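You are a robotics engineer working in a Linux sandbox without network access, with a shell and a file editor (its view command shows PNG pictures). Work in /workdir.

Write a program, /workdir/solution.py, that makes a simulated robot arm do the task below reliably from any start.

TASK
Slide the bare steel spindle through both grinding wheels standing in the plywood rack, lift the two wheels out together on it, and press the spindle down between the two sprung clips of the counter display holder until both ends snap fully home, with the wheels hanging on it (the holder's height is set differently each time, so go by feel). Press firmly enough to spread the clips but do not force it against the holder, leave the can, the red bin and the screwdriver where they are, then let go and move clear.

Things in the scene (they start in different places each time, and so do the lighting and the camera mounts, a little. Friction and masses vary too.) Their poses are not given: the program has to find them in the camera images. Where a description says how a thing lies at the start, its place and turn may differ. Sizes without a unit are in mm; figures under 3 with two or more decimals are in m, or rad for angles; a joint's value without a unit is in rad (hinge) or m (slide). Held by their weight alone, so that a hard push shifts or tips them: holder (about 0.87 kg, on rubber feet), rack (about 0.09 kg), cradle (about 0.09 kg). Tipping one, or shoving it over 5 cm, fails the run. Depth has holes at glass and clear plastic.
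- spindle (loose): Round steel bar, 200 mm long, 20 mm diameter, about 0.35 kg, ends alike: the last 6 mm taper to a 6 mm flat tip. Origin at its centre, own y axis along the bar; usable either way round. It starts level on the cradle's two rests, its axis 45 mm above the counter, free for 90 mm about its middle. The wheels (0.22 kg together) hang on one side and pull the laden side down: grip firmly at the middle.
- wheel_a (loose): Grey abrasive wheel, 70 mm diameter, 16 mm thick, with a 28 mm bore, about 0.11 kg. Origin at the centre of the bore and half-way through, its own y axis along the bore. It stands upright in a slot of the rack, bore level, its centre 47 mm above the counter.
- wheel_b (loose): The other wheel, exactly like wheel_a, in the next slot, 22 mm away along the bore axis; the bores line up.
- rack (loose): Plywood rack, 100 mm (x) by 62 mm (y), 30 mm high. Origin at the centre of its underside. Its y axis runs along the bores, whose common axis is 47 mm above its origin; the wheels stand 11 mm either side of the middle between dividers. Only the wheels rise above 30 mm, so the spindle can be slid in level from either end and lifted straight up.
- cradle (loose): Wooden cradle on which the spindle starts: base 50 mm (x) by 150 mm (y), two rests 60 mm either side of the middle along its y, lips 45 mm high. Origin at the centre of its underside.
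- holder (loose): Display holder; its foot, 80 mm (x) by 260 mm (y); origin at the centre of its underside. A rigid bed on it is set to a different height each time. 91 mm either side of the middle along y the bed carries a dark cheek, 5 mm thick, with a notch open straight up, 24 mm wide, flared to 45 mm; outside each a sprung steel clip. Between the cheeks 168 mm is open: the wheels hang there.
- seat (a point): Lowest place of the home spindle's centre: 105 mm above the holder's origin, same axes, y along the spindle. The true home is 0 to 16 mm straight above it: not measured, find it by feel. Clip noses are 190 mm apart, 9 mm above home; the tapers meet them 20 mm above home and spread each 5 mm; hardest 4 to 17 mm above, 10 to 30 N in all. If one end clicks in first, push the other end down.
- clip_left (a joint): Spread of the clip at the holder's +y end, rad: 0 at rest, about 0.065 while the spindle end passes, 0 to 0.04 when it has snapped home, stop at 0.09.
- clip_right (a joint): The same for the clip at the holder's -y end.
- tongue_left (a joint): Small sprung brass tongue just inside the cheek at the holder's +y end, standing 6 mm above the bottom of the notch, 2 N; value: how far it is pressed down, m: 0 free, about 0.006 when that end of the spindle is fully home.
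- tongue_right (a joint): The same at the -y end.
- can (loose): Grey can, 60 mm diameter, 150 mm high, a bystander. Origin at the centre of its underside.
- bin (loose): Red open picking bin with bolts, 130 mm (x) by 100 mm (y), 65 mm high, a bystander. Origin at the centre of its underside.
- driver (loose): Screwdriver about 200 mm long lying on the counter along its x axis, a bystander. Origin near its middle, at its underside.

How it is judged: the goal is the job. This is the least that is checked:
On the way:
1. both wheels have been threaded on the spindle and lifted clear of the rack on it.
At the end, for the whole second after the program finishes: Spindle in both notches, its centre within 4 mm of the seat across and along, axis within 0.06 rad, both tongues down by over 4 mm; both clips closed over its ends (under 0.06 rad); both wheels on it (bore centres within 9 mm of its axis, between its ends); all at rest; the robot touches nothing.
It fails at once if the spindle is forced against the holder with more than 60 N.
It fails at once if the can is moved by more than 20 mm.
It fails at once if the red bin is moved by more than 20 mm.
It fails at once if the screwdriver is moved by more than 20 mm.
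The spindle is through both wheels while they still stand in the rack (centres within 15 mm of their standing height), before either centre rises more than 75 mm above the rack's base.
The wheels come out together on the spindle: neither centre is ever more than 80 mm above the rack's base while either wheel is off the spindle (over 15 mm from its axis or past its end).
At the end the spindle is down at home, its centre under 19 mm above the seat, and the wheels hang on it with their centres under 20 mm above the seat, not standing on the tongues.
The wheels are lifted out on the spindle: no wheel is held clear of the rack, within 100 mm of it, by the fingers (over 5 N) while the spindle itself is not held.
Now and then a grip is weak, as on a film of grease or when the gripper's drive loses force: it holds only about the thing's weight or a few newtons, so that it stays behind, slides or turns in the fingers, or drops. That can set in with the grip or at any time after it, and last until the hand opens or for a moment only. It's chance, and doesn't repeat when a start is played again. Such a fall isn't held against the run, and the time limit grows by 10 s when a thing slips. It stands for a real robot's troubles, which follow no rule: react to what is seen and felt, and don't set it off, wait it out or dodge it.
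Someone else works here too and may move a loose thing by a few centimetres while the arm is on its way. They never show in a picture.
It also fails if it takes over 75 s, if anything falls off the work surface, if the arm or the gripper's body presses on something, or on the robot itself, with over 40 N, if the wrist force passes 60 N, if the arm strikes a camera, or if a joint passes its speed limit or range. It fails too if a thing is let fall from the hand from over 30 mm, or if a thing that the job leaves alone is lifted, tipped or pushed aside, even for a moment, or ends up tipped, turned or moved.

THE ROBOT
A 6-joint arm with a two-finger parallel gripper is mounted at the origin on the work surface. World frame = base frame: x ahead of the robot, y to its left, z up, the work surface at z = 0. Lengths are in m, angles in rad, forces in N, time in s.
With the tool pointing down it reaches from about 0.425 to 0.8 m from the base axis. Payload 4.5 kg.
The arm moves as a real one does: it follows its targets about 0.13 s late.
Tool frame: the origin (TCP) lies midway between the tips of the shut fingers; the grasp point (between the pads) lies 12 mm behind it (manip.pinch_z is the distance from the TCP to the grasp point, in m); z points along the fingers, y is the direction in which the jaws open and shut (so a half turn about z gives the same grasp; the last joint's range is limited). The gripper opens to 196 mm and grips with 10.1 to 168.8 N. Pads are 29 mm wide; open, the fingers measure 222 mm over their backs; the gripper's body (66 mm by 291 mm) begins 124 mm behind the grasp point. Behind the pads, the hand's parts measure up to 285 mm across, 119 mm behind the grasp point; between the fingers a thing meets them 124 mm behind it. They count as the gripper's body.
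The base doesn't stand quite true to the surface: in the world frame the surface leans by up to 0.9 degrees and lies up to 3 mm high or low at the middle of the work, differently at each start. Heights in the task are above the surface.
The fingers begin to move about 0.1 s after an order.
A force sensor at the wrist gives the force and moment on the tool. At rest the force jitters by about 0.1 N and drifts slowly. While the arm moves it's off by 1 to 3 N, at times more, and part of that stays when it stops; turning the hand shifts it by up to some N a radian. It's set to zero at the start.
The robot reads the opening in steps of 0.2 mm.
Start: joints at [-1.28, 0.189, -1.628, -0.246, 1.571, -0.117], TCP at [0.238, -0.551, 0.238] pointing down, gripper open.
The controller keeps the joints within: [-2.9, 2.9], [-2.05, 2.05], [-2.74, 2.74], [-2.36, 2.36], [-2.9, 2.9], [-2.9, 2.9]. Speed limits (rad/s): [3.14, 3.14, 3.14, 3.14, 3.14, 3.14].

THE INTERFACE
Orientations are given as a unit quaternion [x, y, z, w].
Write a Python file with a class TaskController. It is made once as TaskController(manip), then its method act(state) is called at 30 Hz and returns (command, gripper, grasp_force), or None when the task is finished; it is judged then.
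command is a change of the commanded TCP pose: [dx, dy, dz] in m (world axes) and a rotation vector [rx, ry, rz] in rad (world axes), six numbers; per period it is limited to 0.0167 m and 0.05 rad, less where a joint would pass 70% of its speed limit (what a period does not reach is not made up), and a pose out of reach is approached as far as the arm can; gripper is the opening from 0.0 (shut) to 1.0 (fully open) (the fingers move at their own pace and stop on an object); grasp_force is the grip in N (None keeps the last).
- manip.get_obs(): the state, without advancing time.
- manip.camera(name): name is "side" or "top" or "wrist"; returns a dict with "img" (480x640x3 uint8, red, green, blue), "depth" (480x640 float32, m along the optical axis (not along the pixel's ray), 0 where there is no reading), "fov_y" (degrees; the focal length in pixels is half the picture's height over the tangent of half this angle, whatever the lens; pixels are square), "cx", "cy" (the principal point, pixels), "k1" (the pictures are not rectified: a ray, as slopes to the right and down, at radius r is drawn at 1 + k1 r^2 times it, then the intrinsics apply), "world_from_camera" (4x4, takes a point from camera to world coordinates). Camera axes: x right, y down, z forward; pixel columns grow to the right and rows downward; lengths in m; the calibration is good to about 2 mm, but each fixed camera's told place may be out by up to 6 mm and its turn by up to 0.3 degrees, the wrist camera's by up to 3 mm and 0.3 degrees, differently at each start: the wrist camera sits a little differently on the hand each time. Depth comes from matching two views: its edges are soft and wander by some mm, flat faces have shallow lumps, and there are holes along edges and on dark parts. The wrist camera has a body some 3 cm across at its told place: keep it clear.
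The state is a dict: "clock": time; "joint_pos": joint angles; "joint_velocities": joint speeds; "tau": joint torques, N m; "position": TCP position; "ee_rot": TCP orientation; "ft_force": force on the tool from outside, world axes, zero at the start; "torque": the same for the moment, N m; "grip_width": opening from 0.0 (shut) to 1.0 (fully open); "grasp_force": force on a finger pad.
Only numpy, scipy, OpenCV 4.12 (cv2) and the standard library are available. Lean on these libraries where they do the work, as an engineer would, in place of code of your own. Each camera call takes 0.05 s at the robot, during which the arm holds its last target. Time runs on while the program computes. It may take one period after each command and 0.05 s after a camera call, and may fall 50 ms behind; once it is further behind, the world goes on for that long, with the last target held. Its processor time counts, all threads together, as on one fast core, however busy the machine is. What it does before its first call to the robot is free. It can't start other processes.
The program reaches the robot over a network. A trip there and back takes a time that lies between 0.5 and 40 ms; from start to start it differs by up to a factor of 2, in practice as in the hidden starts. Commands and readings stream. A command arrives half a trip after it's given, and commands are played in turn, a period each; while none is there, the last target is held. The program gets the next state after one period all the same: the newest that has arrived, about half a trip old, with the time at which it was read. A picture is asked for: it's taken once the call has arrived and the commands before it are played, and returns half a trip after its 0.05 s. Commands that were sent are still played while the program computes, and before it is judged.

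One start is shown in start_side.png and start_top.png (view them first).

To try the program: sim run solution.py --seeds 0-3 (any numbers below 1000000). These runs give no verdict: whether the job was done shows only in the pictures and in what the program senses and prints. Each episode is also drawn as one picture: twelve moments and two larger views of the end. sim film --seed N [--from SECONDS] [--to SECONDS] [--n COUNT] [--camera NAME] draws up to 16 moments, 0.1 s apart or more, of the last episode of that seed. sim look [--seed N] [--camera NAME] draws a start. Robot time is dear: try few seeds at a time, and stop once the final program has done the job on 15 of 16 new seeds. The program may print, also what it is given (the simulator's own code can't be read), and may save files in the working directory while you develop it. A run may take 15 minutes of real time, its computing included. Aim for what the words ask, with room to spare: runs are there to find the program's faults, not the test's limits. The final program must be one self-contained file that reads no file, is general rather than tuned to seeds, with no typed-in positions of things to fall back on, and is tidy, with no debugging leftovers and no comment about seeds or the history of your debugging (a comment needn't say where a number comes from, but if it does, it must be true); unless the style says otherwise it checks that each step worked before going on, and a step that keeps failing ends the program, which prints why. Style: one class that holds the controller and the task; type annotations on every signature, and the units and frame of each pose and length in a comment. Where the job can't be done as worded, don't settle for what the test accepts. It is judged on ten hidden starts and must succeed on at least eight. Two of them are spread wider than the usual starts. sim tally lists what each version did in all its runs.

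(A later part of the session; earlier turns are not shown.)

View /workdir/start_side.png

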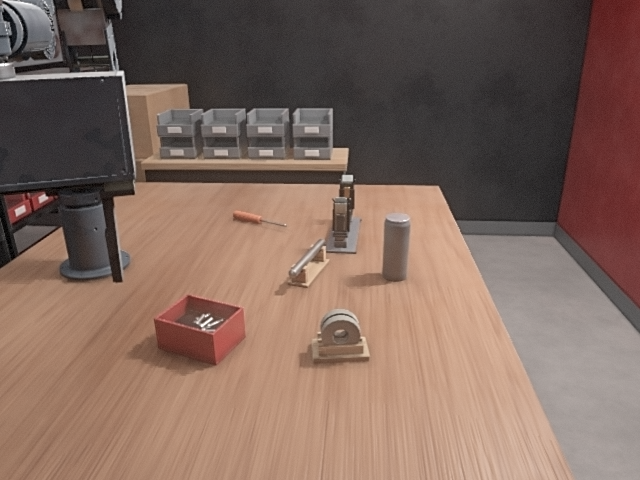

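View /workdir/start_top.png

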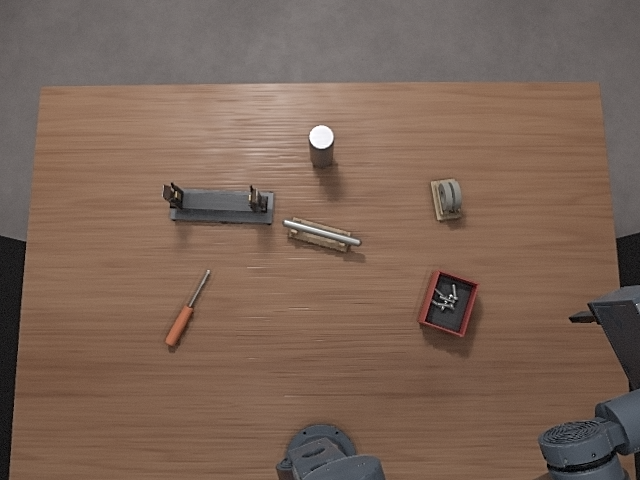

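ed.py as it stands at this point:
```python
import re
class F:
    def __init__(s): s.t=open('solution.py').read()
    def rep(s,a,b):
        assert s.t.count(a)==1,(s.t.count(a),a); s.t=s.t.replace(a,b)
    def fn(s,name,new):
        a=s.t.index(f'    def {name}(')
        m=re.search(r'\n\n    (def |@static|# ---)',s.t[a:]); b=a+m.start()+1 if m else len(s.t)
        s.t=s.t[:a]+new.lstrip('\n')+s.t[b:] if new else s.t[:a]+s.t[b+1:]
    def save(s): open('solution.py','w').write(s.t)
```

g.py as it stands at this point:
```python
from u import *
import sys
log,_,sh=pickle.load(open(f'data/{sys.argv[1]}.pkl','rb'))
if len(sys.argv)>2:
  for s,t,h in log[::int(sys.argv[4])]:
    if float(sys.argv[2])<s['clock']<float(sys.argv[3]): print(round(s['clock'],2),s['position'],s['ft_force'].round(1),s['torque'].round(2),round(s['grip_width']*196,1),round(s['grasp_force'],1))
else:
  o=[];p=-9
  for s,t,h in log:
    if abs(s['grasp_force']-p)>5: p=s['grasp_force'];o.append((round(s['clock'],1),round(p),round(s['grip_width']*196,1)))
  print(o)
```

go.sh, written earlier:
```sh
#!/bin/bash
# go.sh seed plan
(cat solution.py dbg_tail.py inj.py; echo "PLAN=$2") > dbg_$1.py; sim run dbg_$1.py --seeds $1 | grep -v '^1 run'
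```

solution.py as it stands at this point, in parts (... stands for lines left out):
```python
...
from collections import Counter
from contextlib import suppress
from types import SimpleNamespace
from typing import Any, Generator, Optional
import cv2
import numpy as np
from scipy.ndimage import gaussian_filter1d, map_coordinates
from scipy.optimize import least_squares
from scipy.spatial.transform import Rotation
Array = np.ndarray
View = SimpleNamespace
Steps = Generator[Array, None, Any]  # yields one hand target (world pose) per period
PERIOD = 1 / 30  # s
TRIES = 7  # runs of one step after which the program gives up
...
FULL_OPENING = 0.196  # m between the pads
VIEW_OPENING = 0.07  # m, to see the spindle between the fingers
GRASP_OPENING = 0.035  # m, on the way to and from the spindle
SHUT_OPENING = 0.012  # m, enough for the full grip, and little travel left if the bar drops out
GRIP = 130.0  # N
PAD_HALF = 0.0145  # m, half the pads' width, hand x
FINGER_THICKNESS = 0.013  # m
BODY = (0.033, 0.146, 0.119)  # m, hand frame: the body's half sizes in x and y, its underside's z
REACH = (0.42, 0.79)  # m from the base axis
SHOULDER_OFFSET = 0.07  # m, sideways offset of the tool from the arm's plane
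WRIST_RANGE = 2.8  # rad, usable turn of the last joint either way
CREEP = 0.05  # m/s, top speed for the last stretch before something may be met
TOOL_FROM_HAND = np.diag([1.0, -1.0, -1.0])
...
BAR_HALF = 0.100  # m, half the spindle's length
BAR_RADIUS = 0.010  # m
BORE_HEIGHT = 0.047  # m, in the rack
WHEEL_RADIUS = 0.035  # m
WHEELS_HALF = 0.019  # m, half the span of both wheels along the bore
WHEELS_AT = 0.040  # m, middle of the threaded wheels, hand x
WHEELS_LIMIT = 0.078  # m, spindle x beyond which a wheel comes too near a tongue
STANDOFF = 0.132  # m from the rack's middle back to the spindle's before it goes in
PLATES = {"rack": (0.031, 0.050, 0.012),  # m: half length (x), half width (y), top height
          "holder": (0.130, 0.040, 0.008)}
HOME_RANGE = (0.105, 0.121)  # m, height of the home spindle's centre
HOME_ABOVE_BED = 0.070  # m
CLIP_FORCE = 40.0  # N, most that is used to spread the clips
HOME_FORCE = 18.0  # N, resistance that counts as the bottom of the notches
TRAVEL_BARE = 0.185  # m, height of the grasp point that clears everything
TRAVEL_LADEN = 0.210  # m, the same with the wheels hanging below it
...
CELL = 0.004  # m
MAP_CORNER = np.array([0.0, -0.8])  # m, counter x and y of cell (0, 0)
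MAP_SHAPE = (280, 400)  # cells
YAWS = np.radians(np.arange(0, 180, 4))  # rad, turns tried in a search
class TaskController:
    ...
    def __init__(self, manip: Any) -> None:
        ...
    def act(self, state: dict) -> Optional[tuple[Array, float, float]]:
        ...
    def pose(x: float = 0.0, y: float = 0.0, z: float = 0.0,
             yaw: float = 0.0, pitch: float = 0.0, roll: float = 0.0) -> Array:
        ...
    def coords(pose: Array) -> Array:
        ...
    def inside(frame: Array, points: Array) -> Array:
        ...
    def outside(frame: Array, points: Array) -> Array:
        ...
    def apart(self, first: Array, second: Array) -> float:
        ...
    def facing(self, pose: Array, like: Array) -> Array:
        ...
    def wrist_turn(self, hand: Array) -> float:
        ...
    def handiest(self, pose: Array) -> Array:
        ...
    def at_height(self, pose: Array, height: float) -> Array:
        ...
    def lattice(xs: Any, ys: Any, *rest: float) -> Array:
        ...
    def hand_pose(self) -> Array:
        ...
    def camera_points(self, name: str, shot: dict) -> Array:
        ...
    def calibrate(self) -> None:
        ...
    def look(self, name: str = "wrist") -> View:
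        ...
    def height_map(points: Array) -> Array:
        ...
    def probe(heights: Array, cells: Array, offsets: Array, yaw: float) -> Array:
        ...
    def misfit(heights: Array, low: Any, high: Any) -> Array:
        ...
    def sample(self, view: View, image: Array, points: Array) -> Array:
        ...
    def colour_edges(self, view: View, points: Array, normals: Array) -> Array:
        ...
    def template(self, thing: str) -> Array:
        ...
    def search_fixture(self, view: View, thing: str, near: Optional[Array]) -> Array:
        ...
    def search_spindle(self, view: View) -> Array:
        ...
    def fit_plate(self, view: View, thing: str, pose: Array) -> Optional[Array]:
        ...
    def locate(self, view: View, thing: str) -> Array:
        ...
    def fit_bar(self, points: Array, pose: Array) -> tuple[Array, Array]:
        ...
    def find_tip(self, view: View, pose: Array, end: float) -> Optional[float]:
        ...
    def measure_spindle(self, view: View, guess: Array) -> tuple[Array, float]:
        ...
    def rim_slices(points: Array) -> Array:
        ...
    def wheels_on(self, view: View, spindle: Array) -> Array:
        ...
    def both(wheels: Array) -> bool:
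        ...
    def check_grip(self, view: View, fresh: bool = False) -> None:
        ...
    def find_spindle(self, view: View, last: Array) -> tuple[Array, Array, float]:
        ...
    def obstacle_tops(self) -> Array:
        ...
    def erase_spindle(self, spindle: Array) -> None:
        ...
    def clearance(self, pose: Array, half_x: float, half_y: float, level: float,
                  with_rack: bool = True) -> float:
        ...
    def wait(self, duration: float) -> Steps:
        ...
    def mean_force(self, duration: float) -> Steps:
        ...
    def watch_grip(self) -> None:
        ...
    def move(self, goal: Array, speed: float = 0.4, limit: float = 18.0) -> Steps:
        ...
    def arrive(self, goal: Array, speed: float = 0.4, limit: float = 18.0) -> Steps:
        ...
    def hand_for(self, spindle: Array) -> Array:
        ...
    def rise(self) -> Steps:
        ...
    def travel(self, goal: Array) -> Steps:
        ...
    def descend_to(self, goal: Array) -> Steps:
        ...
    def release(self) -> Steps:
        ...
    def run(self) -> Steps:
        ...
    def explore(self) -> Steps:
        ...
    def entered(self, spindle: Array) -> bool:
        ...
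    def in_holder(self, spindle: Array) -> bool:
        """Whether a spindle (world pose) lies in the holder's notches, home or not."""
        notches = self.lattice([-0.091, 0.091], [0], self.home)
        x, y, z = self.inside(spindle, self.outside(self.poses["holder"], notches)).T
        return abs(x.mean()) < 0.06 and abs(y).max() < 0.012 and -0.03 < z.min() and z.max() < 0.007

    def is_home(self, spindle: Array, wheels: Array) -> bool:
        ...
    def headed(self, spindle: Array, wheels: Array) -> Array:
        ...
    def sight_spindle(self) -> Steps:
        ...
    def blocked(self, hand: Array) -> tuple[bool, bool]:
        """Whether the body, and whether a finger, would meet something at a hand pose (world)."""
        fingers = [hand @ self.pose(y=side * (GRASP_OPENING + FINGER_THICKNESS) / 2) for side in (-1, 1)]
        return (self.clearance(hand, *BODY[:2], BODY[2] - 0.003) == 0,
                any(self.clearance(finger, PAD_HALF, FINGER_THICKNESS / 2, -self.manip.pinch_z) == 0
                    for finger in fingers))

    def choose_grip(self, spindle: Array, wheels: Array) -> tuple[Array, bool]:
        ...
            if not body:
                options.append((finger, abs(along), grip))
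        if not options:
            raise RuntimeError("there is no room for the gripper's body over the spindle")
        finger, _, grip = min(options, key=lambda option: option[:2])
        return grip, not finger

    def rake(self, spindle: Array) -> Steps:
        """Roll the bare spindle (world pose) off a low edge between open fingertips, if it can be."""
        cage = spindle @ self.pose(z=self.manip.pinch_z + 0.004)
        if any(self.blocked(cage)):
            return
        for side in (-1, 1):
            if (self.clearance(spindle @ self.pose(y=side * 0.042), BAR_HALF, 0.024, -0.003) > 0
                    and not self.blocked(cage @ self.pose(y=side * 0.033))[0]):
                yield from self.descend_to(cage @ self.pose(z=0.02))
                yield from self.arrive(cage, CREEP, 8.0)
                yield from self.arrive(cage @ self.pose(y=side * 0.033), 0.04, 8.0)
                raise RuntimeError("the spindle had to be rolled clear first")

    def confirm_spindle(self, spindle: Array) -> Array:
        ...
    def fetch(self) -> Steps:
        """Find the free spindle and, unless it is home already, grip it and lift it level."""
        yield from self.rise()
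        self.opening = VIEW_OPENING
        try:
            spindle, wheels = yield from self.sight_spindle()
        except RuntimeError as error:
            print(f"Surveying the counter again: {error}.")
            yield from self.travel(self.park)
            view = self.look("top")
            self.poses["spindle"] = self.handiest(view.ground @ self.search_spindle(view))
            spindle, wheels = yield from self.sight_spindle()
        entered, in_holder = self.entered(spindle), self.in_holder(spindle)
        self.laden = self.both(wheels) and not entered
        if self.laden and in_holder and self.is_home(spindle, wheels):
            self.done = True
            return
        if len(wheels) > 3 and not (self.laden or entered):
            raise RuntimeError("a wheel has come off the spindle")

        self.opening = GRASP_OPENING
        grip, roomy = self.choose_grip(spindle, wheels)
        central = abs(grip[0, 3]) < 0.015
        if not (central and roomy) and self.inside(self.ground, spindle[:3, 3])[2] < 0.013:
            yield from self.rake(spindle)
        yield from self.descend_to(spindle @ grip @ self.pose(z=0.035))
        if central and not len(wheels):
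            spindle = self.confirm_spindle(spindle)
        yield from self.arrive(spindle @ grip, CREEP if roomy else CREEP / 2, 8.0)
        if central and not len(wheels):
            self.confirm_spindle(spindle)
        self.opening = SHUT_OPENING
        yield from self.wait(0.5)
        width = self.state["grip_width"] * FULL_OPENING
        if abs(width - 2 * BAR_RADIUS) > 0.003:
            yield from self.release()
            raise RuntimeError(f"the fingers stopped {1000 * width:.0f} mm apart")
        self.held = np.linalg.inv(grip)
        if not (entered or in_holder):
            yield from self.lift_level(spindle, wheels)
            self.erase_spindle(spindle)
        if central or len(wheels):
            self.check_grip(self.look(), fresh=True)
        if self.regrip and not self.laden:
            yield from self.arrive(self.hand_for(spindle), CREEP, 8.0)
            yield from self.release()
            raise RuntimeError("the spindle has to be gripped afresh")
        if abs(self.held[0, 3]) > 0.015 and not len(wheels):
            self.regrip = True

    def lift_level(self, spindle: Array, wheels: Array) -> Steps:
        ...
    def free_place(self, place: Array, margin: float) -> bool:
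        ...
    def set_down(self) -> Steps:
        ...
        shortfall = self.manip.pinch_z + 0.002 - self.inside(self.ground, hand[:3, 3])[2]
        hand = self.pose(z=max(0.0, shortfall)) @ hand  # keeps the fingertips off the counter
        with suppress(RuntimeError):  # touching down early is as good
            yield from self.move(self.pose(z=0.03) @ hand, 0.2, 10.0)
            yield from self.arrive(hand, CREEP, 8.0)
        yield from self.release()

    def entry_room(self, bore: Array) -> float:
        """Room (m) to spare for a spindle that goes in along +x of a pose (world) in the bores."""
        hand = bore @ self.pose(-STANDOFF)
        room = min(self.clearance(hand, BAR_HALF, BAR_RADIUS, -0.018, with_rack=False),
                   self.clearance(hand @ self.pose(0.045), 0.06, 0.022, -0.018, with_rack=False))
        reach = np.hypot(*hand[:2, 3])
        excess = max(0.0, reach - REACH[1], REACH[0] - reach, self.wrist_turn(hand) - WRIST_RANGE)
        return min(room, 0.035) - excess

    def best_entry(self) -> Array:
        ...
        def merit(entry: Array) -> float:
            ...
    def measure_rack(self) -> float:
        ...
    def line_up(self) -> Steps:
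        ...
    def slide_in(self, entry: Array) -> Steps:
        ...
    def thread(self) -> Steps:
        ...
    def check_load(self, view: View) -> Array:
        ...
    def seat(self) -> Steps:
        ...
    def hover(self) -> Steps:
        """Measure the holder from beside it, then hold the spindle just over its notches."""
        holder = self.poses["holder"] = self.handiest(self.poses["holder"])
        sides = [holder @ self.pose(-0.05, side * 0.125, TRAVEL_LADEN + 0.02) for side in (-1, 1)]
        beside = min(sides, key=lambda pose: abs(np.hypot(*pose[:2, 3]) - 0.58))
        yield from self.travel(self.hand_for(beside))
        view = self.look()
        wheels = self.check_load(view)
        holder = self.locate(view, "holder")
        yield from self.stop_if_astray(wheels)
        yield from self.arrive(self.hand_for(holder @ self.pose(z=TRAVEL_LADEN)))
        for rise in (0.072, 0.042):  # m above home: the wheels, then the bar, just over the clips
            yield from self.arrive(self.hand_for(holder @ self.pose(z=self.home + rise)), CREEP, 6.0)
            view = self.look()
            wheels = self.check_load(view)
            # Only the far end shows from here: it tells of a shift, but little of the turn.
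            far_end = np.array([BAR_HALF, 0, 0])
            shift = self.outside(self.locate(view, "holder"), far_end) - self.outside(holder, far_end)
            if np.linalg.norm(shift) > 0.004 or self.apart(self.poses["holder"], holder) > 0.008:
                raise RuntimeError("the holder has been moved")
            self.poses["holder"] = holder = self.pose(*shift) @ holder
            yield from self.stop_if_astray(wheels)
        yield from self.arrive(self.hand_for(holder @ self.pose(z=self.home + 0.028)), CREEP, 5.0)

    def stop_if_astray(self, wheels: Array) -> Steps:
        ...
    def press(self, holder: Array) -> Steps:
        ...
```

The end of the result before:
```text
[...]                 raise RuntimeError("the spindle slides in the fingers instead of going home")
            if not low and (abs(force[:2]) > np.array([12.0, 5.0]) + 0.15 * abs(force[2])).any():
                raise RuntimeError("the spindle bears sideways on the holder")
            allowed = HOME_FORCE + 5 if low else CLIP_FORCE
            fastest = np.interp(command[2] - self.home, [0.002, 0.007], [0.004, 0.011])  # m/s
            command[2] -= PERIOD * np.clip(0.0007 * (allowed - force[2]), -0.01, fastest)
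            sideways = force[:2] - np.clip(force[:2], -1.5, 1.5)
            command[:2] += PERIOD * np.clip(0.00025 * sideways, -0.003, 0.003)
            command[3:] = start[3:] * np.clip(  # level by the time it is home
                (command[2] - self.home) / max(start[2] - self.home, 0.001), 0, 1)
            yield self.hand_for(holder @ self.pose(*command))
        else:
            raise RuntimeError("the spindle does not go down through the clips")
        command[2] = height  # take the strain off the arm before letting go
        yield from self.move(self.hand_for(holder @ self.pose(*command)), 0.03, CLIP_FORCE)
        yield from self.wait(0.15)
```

```bash
cd /workdir; python3 - <<'E'
from ed import F
f=F()
f.rep("-0.03 < z.min()","-0.026 < z.min()")
f.rep('''        fingers = [hand @ self.pose(y=side * (GRASP_OPENING + FINGER_THICKNESS) / 2) for side in (-1, 1)]
''','''        offset = (GRASP_OPENING + FINGER_THICKNESS) / 2  # m, hand y
        fingers = [hand @ self.pose(y=side * offset) for side in (-1, 1)]
''')
f.rep('''        holder = self.poses["holder"] = self.handiest(self.poses["holder"])
''','''        if self.regrip:  # it may have turned in the fingers: level it before the wheels slide
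            spindle = self.target @ self.held
            height = self.inside(self.ground, spindle[:3, 3])[2]
            yield from self.move(self.hand_for(self.at_height(spindle, height)))
        holder = self.poses["holder"] = self.handiest(self.poses["holder"])
''')
f.rep("    def entry_room(","    # Threading.\n\n    def entry_room(") if "# Threading." not in f.t else None
f.rep('''    def rake(self, spindle: Array) -> Steps:
        """Roll the bare spindle (world pose) off a low edge between open fingertips, if it can be."""''','''    def rake(self, spindle: Array) -> Steps:
        """Roll the bare spindle (world pose) away from a low edge between the open fingertips.

        Raises once that is done, since it must be sighted again; returns if there is no room."""''')
f.save()
E
cat > fa.py <<'E'
_b=TaskController.best_entry
TaskController.best_entry=lambda s: _b(s)@s.pose(pitch=0.1)
E
cat > fb.py <<'E'
_m=TaskController.measure_rack
def mr(s):
    if not hasattr(s,'once'): s.once=1; s.regrip=True
    return _m(s)
TaskController.measure_rack=mr
E
cat > fc.py <<'E'
WHEELS_AT=0.066
def HOOK(s,st):
    global WHEELS_AT
    if s.laden: WHEELS_AT=0.04
E
cat > fd.py <<'E'
_p=TaskController.press
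def pr(s,h):
    if hasattr(s,'once'):
        yield from _p(s,h); return
    s.once=1
    yield from s.arrive(s.hand_for(h@s.pose(z=s.home+.019)),.02,10)
TaskController.press=pr
E
i=30; for k in a b c d; do cat solution.py dbg_tail.py f$k.py > dbg_$k.py; sim run dbg_$k.py --seeds $i > o$k & i=$((i+1)); done; wait; cat oa ob oc od; sim tally | tail -5
```

```text
seed 30: ran (33.29 s, 1.17 s of it while the program computed)
  peaks (forces smoothed over 0.04 s; joint_speed as a share of its limit): {'wrist_N': 18.54, 'joint_speed': 0.37}
  printed:
    Done: the spindle is home with both wheels on it.
    log 070819_11656
seed 30 drawn, picture: /workdir/pics/film_30_30.png
1 run
seed 31: ran (57.22 s, 1.57 s of it while the program computed)
  peaks (forces smoothed over 0.04 s; joint_speed as a share of its limit): {'wrist_N': 16.84, 'joint_speed': 0.4}; upsets: ['holder was moved 18 mm at 41.6 s']
  printed:
    10.5 s, thread: the grip is weak.
    21.0 s, fetch: the spindle has left the fingers.
    43.1 s, seat: the holder has been moved.
    Done: the spindle is home with both wheels on it.
    log 070819_11654
seed 31 drawn, picture: /workdir/pics/film_28_31.png
1 run
seed 32: ran (48.94 s, 1.44 s of it while the program computed)
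  peaks (forces smoothed over 0.04 s; joint_speed as a share of its limit): {'wrist_N': 15.48, 'joint_speed': 0.44}
  printed:
    26.1 s, seat: the wheels have slid towards the tip.
    Done: the spindle is home with both wheels on it.
    log 070818_11655
seed 32 drawn, picture: /workdir/pics/film_31_32.png
1 run
seed 33: ran (39.49 s, 1.08 s of it while the program computed)
  peaks (forces smoothed over 0.04 s; joint_speed as a share of its limit): {'wrist_N': 9.32, 'joint_speed': 0.33}; upsets: ['holder was moved 18 mm at 24.8 s']
  printed:
    26.9 s, seat: the holder has been moved.
    Done: the spindle is home with both wheels on it.
    log 070819_11659
seed 33 drawn, picture: /workdir/pics/film_29_33.png
1 run
version 18, dbg_a.py: 1 runs, on seeds 30; peak wrist force 18 N, highest fall 0 mm, largest shift of a thing to be left alone 2 mm
version 19, dbg_d.py: 1 runs, on seeds 33; peak wrist force 9 N, highest fall 3 mm, largest shift of a thing to be left alone 0 mm
version 20, dbg_c.py: 1 runs, on seeds 32; peak wrist force 16 N, highest fall 2 mm, largest shift of a thing to be left alone 0 mm
version 21, dbg_b.py: 1 runs, on seeds 31; peak wrist force 17 N, highest fall 1 mm, largest shift of a thing to be left alone 0 mm
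The program as it stands hasn't run.
```

```bash
cd /workdir; python3 g.py 070819_11659; python3 g.py 070819_11659 33.5 38.5 5; python3 g.py 070819_11654;  python3 g.py 070819_11654 19.8 21.3 2; python3 -c "
import cv2,numpy as np
cv2.imwrite('m.png',np.vstack([cv2.imread(f'pics/{n}.png')[675:] for n in ('film_30_30','film_28_31','film_31_32','film_29_33')]))"
```

View /workdir/m.png

```text
[(0.0, 0, 196.0), (7.5, 87, 18.9), (7.5, 130, 18.6), (35.6, 8, 19.6), (35.6, 0, 23.4)]
33.66 [0.5045 0.371  0.1323] [ 0.  -0.2 -7.3] [ 0.1  -0.01 -0.  ] 18.6 130.0
33.83 [0.5048 0.3712 0.1322] [ 0.1  0.  -6.8] [ 0.11 -0.04 -0.  ] 18.6 130.0
33.99 [0.5048 0.3711 0.1322] [ 0.1 -0.  -6.8] [ 0.1  -0.02 -0.  ] 18.6 130.0
34.16 [0.5048 0.3711 0.1322] [ 0.1  0.  -6.8] [ 0.1  -0.02  0.  ] 18.6 130.0
34.33 [0.5048 0.3711 0.1318] [ 0.1  0.1 -6.4] [ 0.1  -0.02 -0.01] 18.6 130.0
34.49 [0.5047 0.3711 0.1297] [ 0.1  0.1 -6.7] [ 0.09 -0.03  0.  ] 18.6 130.0
34.66 [0.5047 0.371  0.1266] [ 0.1  0.  -6.9] [ 0.11 -0.02  0.01] 18.6 130.0
34.83 [0.5047 0.3711 0.1242] [ 0.1  0.3 -5.7] [ 0.15 -0.02 -0.01] 18.6 130.0
34.99 [0.5048 0.3712 0.1235] [ 0.   0.2 -4.7] [ 0.15 -0.04 -0.01] 18.6 130.0
35.16 [0.5048 0.3712 0.1234] [ 0.3  0.2 -4.6] [ 0.16 -0.08  0.  ] 18.6 130.0
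35.33 [0.5047 0.3711 0.1233] [ 0.4  0.3 -4.4] [ 0.17 -0.1  -0.  ] 18.6 130.0
35.49 [0.5047 0.3711 0.1233] [ 0.4  0.3 -4.4] [ 0.16 -0.1   0.01] 18.6 130.0
35.66 [0.5048 0.3712 0.1234] [ 0.1 -0.2 -0.3] [ 0.  0. -0.] 32.0 0.0
35.83 [0.5048 0.3712 0.1233] [ 0.  -0.  -0.1] [ 0.01 -0.01 -0.  ] 35.0 0.0
35.99 [0.5048 0.3712 0.1233] [ 0.  -0.3  0.4] [ 0.   -0.02  0.  ] 35.0 0.0
36.16 [0.5039 0.3707 0.1326] [-0.3  0.8 -1.6] [ 0.02 -0.02  0.  ] 35.0 0.0
36.33 [0.5046 0.3711 0.1601] [-0.2  0.6 -0.9] [ 0.02 -0.02 -0.  ] 35.0 0.0
36.49 [0.5051 0.3713 0.1874] [-0.1 -0.5  1.7] [-0.   -0.01 -0.  ] 35.0 0.0
36.66 [0.5051 0.3723 0.1991] [ 0.1 -1.2 -2.5] [-0.11 -0.03  0.  ] 39.8 0.0
36.83 [0.5079 0.3845 0.2173] [ 0.7 -1.  -1.4] [-0.06 -0.    0.01] 67.3 0.0
36.99 [0.5128 0.4046 0.2448] [ 0.1 -0.4  0.4] [ 0.05 -0.02  0.01] 70.0 0.0
37.16 [0.5167 0.421  0.2674] [0.6 1.5 1.6] [ 0.15 -0.03  0.01] 70.0 0.0
37.33 [0.5173 0.4253 0.2728] [0.3 0.2 0.1] [ 0.04 -0.01 -0.  ] 70.0 0.0
37.49 [0.5173 0.4255 0.2726] [ 0.2 -0.1 -0.1] [ 0.02 -0.01 -0.  ] 70.0 0.0
37.66 [0.5173 0.4257 0.2726] [ 0.2 -0.2 -0. ] [ 0.02 -0.01 -0.  ] 70.0 0.0
[(0.0, 0, 196.0), (6.8, 87, 18.9), (6.8, 130, 18.6), (14.3, 8, 19.6), (14.4, 0, 23.4), (20.4, 86, 18.9), (20.4, 130, 18.6), (20.6, 73, 18.9), (20.6, 23, 19.5), (20.7, 13, 19.6), (21.0, 0, 15.2), (26.8, 87, 18.9), (26.9, 130, 18.6), (53.8, 8, 19.6), (53.8, 0, 23.4)]
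19.84 [0.5981 0.4134 0.009 ] [ 0.  -0.6 -0.4] [-0.02  0.04 -0.01] 35.0 0.0
19.91 [0.5981 0.4134 0.0083] [ 0.3 -0.8 -0.2] [-0.01  0.04 -0.  ] 35.0 0.0
19.98 [0.5982 0.4134 0.0081] [ 0.  -0.8  0. ] [-0.01  0.04 -0.01] 35.0 0.0
20.04 [0.5982 0.4135 0.0081] [ 0.1 -0.6  0.2] [-0.02  0.04 -0.01] 35.0 0.0
20.23 [0.5983 0.4134 0.0081] [ 0.1 -0.7  0.2] [-0.02  0.04 -0.02] 35.0 0.0
20.3 [0.5982 0.4134 0.0081] [ 0.  -0.7  0.2] [-0.03  0.05 -0.02] 34.1 0.0
20.37 [0.5983 0.4135 0.0081] [ 0.1 -0.7  0.2] [-0.01  0.04 -0.  ] 24.5 0.0
20.43 [0.5982 0.4135 0.0081] [-0.  -0.8  0.4] [-0.03  0.09 -0.03] 18.6 130.0
20.5 [0.5982 0.4135 0.0081] [-0.1 -0.8  0.6] [-0.04  0.09 -0.04] 18.6 130.0
20.57 [0.5983 0.4135 0.0081] [-0.  -0.7  0.6] [-0.05  0.1  -0.05] 18.6 130.0
20.63 [0.5982 0.4135 0.008 ] [ 0.2 -0.8  0.8] [-0.08  0.01  0.01] 19.5 22.9
20.7 [0.5983 0.4135 0.0081] [ 0.4 -1.   1. ] [-0.11 -0.01  0.  ] 19.6 11.8
20.77 [0.5983 0.4135 0.0081] [ 0.3 -1.   1.1] [-0.13 -0.    0.01] 19.6 11.3
20.83 [0.5978 0.4132 0.0082] [ 0.9 -0.4 -2.2] [ 0.07 -0.14 -0.  ] 19.6 11.3
20.9 [0.5969 0.4127 0.0105] [-0.3 -0.3 -3.2] [-0.02  0.07 -0.01] 19.6 11.3
20.97 [0.5971 0.4127 0.0159] [-1.  -1.   3.2] [-0.06  0.25  0.01] 18.0 11.3
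21.03 [0.598  0.4132 0.023 ] [ 0.5 -0.8  0.9] [ 0.    0.02 -0.  ] 13.6 0.0
21.1 [0.5983 0.4132 0.028 ] [ 0.3 -0.   1.3] [-0.03  0.04 -0.01] 12.3 0.0
21.17 [0.5983 0.4133 0.0304] [ 0.3 -0.7  0.8] [-0.01  0.03 -0.01] 17.1 0.0
21.23 [0.5981 0.4132 0.0308] [-0.1 -0.7  0.1] [-0.03  0.05 -0.01] 28.6 0.0
```

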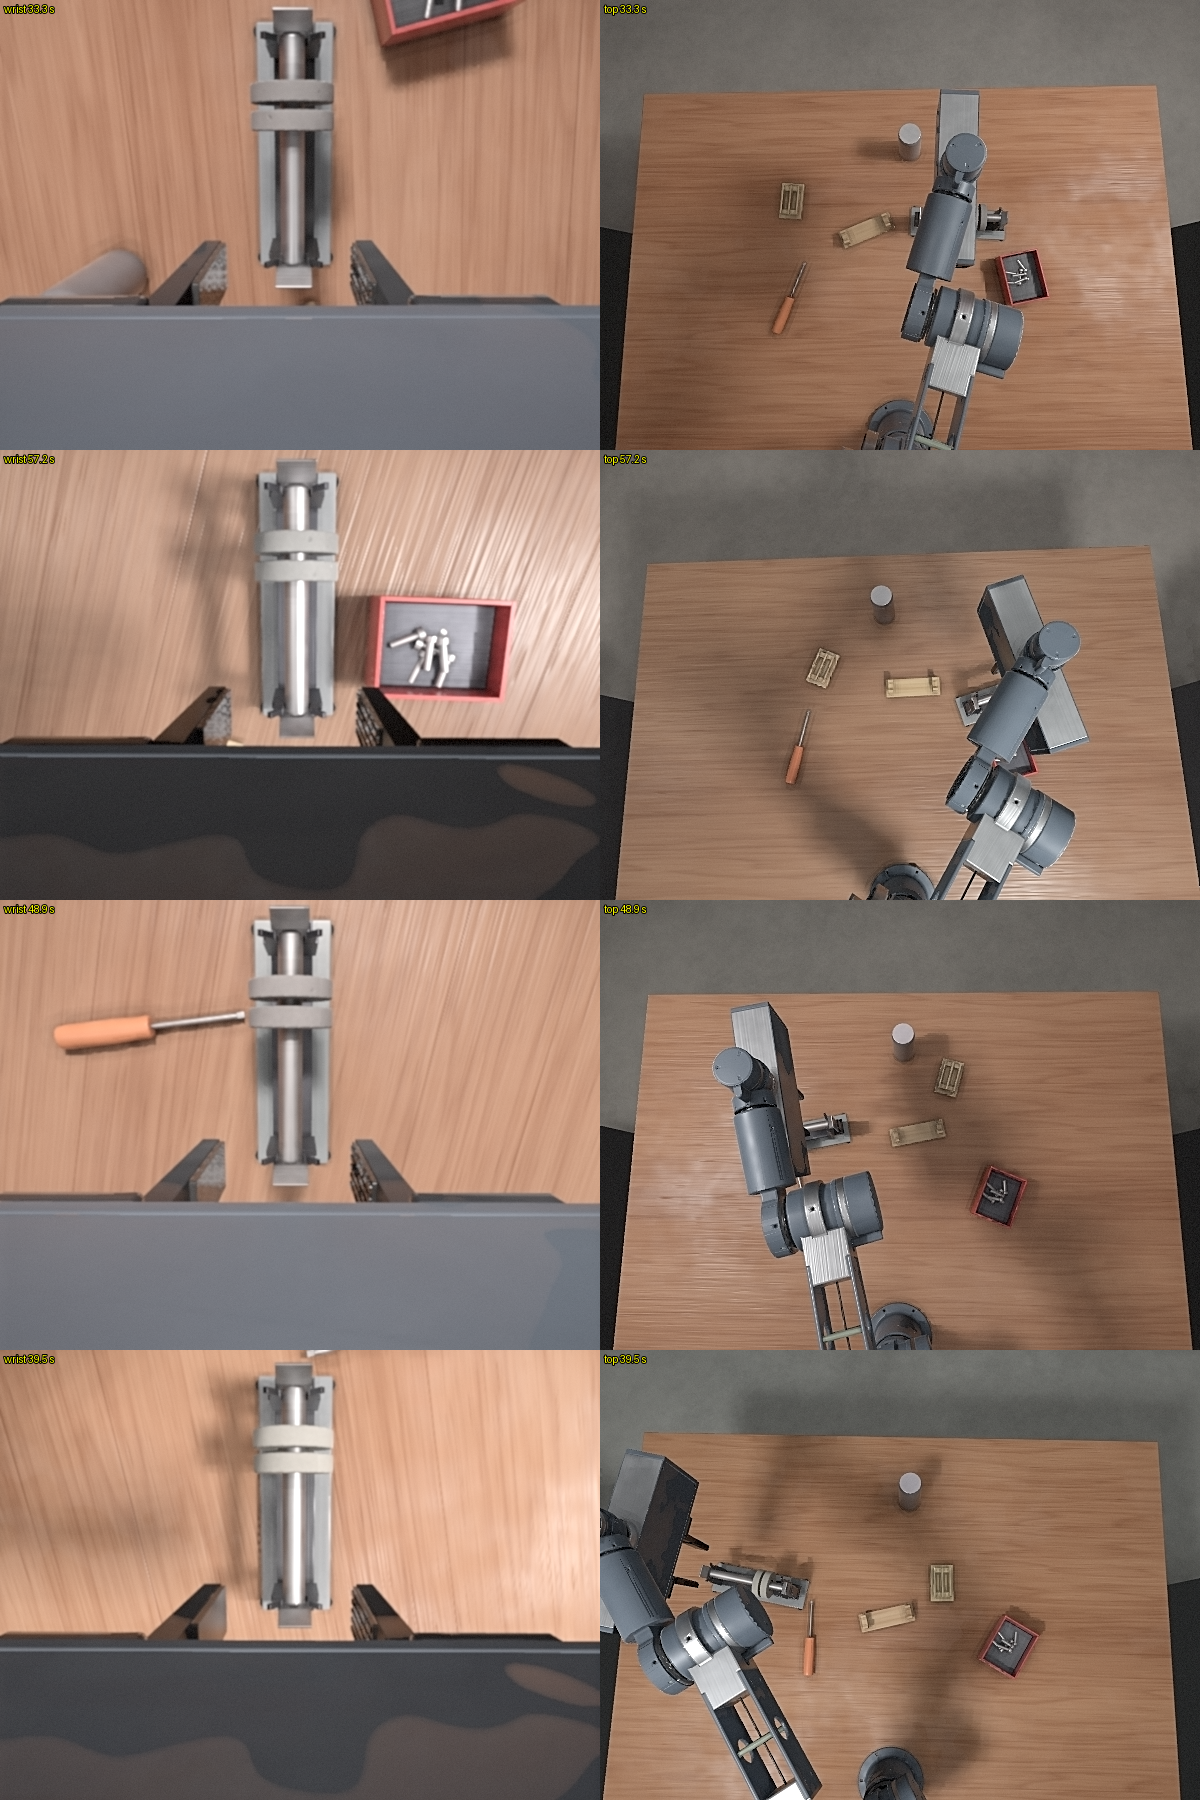

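```bash
cd /workdir; cat > fd.py <<'E'
_p=TaskController.press
def pr(s,h):
    if hasattr(s,'once'):
        yield from _p(s,h); return
    s.once=1
    yield from s.arrive(s.hand_for(h@s.pose(z=s.home+.021,pitch=0.0)),.02,10)
    yield from s.move(s.hand_for(h@s.pose(z=s.home+.012,pitch=0.085)),.01,25)
    yield from s.wait(.5)
TaskController.press=pr
_h=TaskController.is_home
def ih(s,sp,w):
    e=s.inside(s.poses['holder'],s.outside(sp,np.array([[-.086,0,0],[.086,0,0]])));print('ends mm',((e[:,2]-s.home)*1e3).round(1));return _h(s,sp,w)
TaskController.is_home=ih
E
cat solution.py dbg_tail.py fd.py > dbg_d.py; sim run dbg_d.py --seeds 34-35
```

```text
seed 34: ran (41.5 s, 1.15 s of it while the program computed)
  peaks (forces smoothed over 0.04 s; joint_speed as a share of its limit): {'wrist_N': 21.65, 'joint_speed': 0.37}
  printed:
    ends mm [14.3  0.8]
    ends mm [-0.1 -0.1]
    Done: the spindle is home with both wheels on it.
    log 071047_18591
seed 35: ran (35.82 s, 1.0 s of it while the program computed)
  peaks (forces smoothed over 0.04 s; joint_speed as a share of its limit): {'wrist_N': 8.93, 'joint_speed': 0.39}; upsets: ['holder was moved 22 mm at 1.7 s']
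  printed:
    ends mm [0.2 0.1]
    Done: the spindle is home with both wheels on it.
    log 071047_18590
seed 34 drawn, picture: /workdir/pics/film_33_34.png
seed 35 drawn, picture: /workdir/pics/film_33_35.png
2 run
```

```bash
cd /workdir; python3 - <<'E'
from ed import F
f=F()
f.rep('''        if self.laden and in_holder and self.is_home(spindle, wheels):
            self.done = True
            return
''','''        if self.laden and in_holder:
            self.done = self.is_home(spindle, wheels)
            if self.done:
                return
            print("The spindle is in the holder but not home: pressing it again.")
''')
f.save()
E
grep -n -i -e seed -e note -e debug solution.py; sim run solution.py --seeds 1000-1007 | grep -v -e drawn -e printed:
```

```text
seed 1000: ran (33.27 s, 1.01 s of it while the program computed)
  peaks (forces smoothed over 0.04 s; joint_speed as a share of its limit): {'wrist_N': 15.09, 'joint_speed': 0.56}; upsets: ['holder was moved 30 mm at 2.3 s']
    Done: the spindle is home with both wheels on it.
seed 1001: ran (44.83 s, 0.88 s of it while the program computed)
  peaks (forces smoothed over 0.04 s; joint_speed as a share of its limit): {'wrist_N': 18.23, 'joint_speed': 0.44}; upsets: ['holder was moved 31 mm at 26.5 s']
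    28.9 s, seat: the holder has been moved.
    Done: the spindle is home with both wheels on it.
seed 1002: ran (34.01 s, 0.88 s of it while the program computed)
  peaks (forces smoothed over 0.04 s; joint_speed as a share of its limit): {'wrist_N': 16.41, 'joint_speed': 0.41}
    Done: the spindle is home with both wheels on it.
seed 1003: ran (39.76 s, 0.72 s of it while the program computed)
  peaks (forces smoothed over 0.04 s; joint_speed as a share of its limit): {'wrist_N': 16.44, 'joint_speed': 0.37}; upsets: ['holder was moved 34 mm at 1.7 s']
    Done: the spindle is home with both wheels on it.
seed 1004: ran (38.03 s, 0.85 s of it while the program computed)
  peaks (forces smoothed over 0.04 s; joint_speed as a share of its limit): {'wrist_N': 15.63, 'joint_speed': 0.34}; upsets: ['holder was moved 32 mm at 22.2 s']
    24.0 s, seat: the holder has been moved.
    Done: the spindle is home with both wheels on it.
seed 1005: ran (36.32 s, 0.8 s of it while the program computed)
  peaks (forces smoothed over 0.04 s; joint_speed as a share of its limit): {'wrist_N': 16.51, 'joint_speed': 0.44}
    Done: the spindle is home with both wheels on it.
seed 1006: ran (34.98 s, 0.72 s of it while the program computed)
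  peaks (forces smoothed over 0.04 s; joint_speed as a share of its limit): {'wrist_N': 16.11, 'joint_speed': 0.51}; upsets: ['holder was moved 27 mm at 4.4 s']
    Done: the spindle is home with both wheels on it.
seed 1007: ran (34.18 s, 0.83 s of it while the program computed)
  peaks (forces smoothed over 0.04 s; joint_speed as a share of its limit): {'wrist_N': 15.97, 'joint_speed': 0.5}; upsets: ['holder was moved 19 mm at 2.0 s']
    Done: the spindle is home with both wheels on it.
8 run
```

```bash
cd /workdir; sim run solution.py --seeds 1008-1015 | grep -v -e drawn -e printed:; sim tally | tail -2; python3 -c "
import cv2,numpy as np,glob
I=[cv2.imread(glob.glob(f'pics/film_*_{s}.png')[0])[675:] for s in range(1000,1016)]
W=[cv2.resize(i[:310,170:430],None,fx=1.5,fy=1.5) for i in I];T=[i[60:400,680:1130] for i in I]
for k,(L,n) in enumerate(((W,'m.png'),(T,'m2.png'))): cv2.imwrite(n,np.vstack([np.hstack(L[r*4:r*4+4]) for r in range(4)]))"
```

View /workdir/m.png

View /workdir/m2.png

```text
seed 1008: ran (37.91 s, 0.75 s of it while the program computed)
  peaks (forces smoothed over 0.04 s; joint_speed as a share of its limit): {'wrist_N': 16.7, 'joint_speed': 0.4}; upsets: ['holder was moved 19 mm at 23.0 s']
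    Done: the spindle is home with both wheels on it.
seed 1009: ran (35.68 s, 0.8 s of it while the program computed)
  peaks (forces smoothed over 0.04 s; joint_speed as a share of its limit): {'wrist_N': 14.61, 'joint_speed': 0.32}; upsets: ['holder was moved 32 mm at 22.9 s']
    Done: the spindle is home with both wheels on it.
seed 1010: ran (39.0 s, 0.7 s of it while the program computed)
  peaks (forces smoothed over 0.04 s; joint_speed as a share of its limit): {'wrist_N': 17.62, 'joint_speed': 0.52}
    Done: the spindle is home with both wheels on it.
seed 1011: ran (37.63 s, 1.04 s of it while the program computed)
  peaks (forces smoothed over 0.04 s; joint_speed as a share of its limit): {'wrist_N': 14.73, 'joint_speed': 0.42}; upsets: ['holder was moved 32 mm at 21.7 s']
    23.4 s, seat: the holder has been moved.
    Done: the spindle is home with both wheels on it.
seed 1012: ran (36.36 s, 0.74 s of it while the program computed)
  peaks (forces smoothed over 0.04 s; joint_speed as a share of its limit): {'wrist_N': 17.05, 'joint_speed': 0.32}
    Done: the spindle is home with both wheels on it.
seed 1013: ran (54.12 s, 0.97 s of it while the program computed)
  peaks (forces smoothed over 0.04 s; joint_speed as a share of its limit): {'wrist_N': 17.18, 'joint_speed': 0.31}; upsets: ['holder was moved 30 mm at 37.2 s']
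    The grip is weak: 75 N on a pad, and the spindle has moved 0 mm in the fingers.
    11.1 s, thread: the grip is weak.
    39.1 s, seat: the holder's outline cannot be made out.
    Done: the spindle is home with both wheels on it.
seed 1014: ran (41.19 s, 0.68 s of it while the program computed)
  peaks (forces smoothed over 0.04 s; joint_speed as a share of its limit): {'wrist_N': 15.47, 'joint_speed': 0.47}
    Done: the spindle is home with both wheels on it.
seed 1015: ran (38.22 s, 0.95 s of it while the program computed)
  peaks (forces smoothed over 0.04 s; joint_speed as a share of its limit): {'wrist_N': 15.42, 'joint_speed': 0.37}; upsets: ['holder was moved 29 mm at 22.1 s']
    24.0 s, seat: the holder has been moved.
    Done: the spindle is home with both wheels on it.
8 run
version 22, dbg_d.py: 2 runs, on seeds 34-35; peak wrist force 22 N, highest fall 1 mm, largest shift of a thing to be left alone 0 mm
version 23, solution.py as it stands: 16 runs, on seeds 1000-1015; peak wrist force 18 N, highest fall 1 mm, largest shift of a thing to be left alone 0 mm
```

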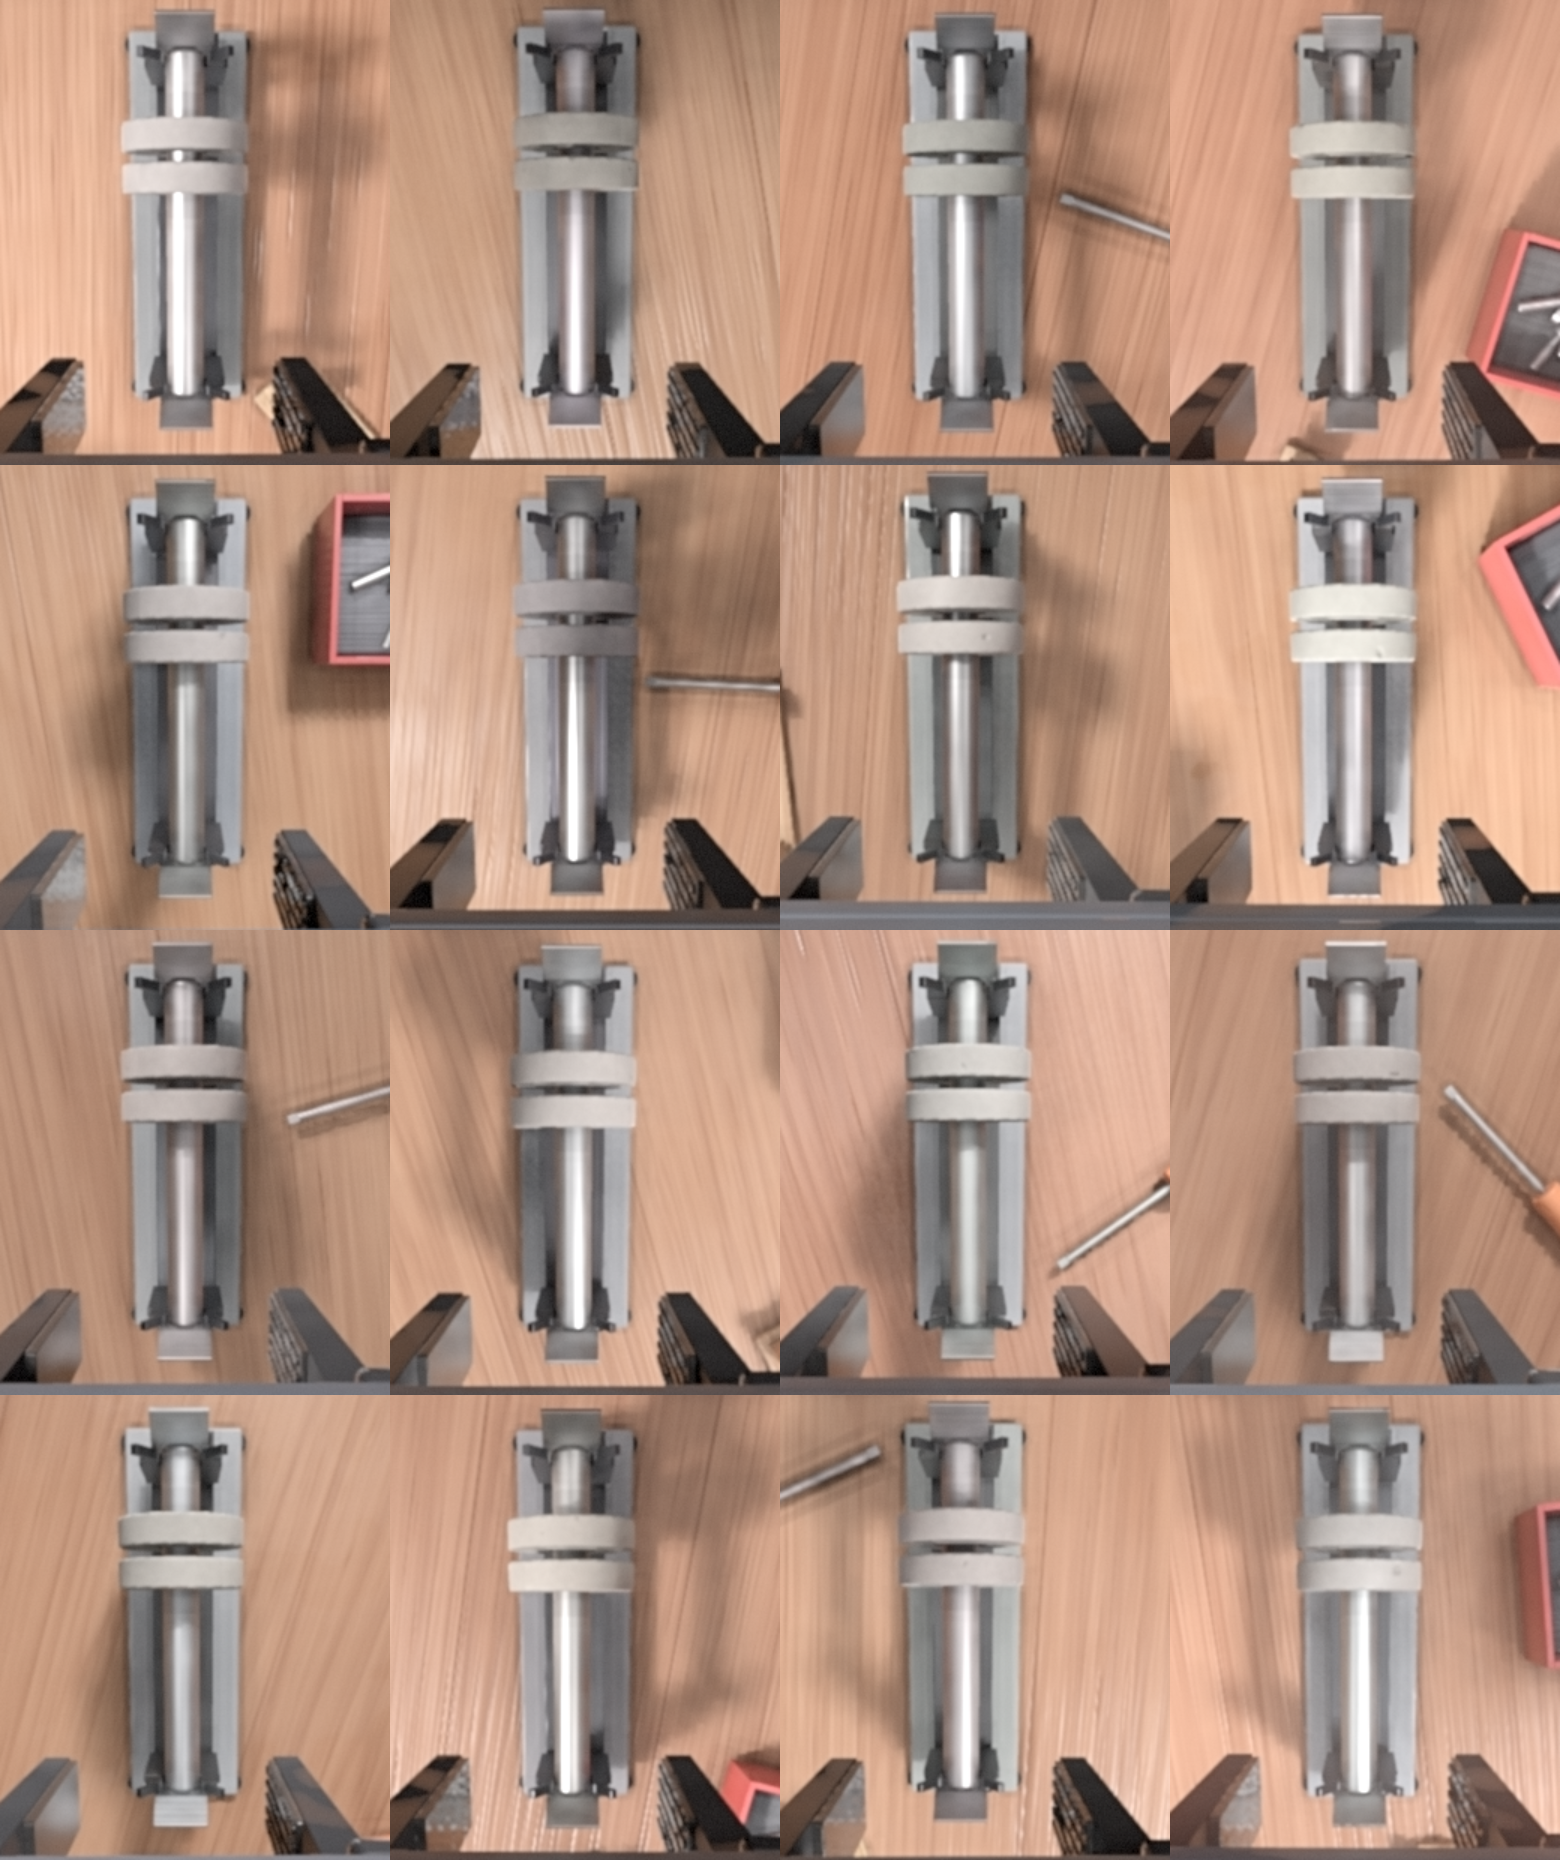

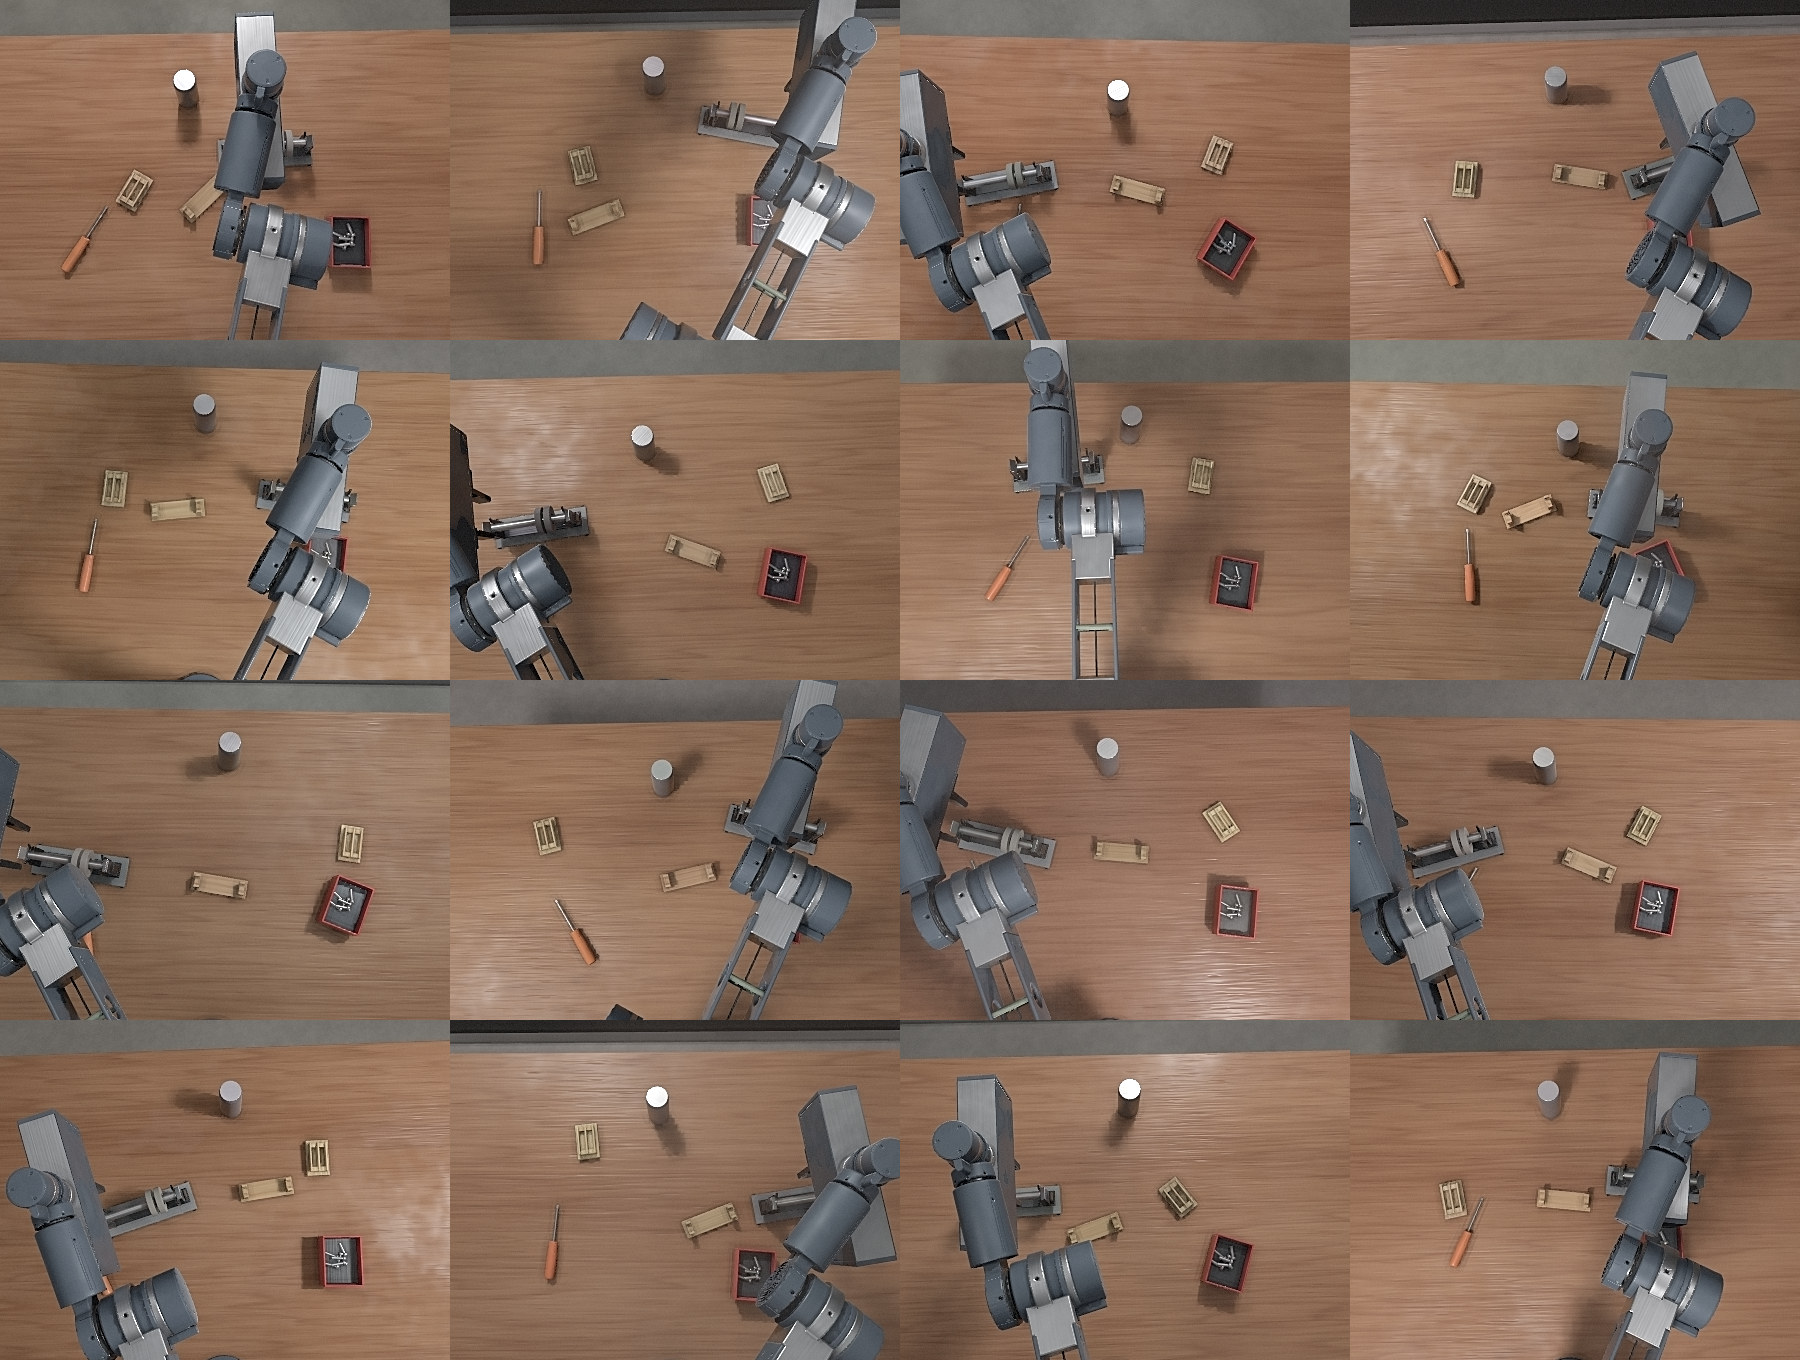

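```bash
cd /workdir; rm -rf data __pycache__ dbg*.py f[a-d].py inj.py go.sh o[1-4a-d] p[01].py t[0-3].py g.py rp.py u.py ed.py m.png m2.png; ls; sim tally | tail -1
```

```text
pics
solution.py
start_side.png
start_top.png
version 23, solution.py as it stands: 16 runs, on seeds 1000-1015; peak wrist force 18 N, highest fall 1 mm, largest shift of a thing to be left alone 0 mm
```

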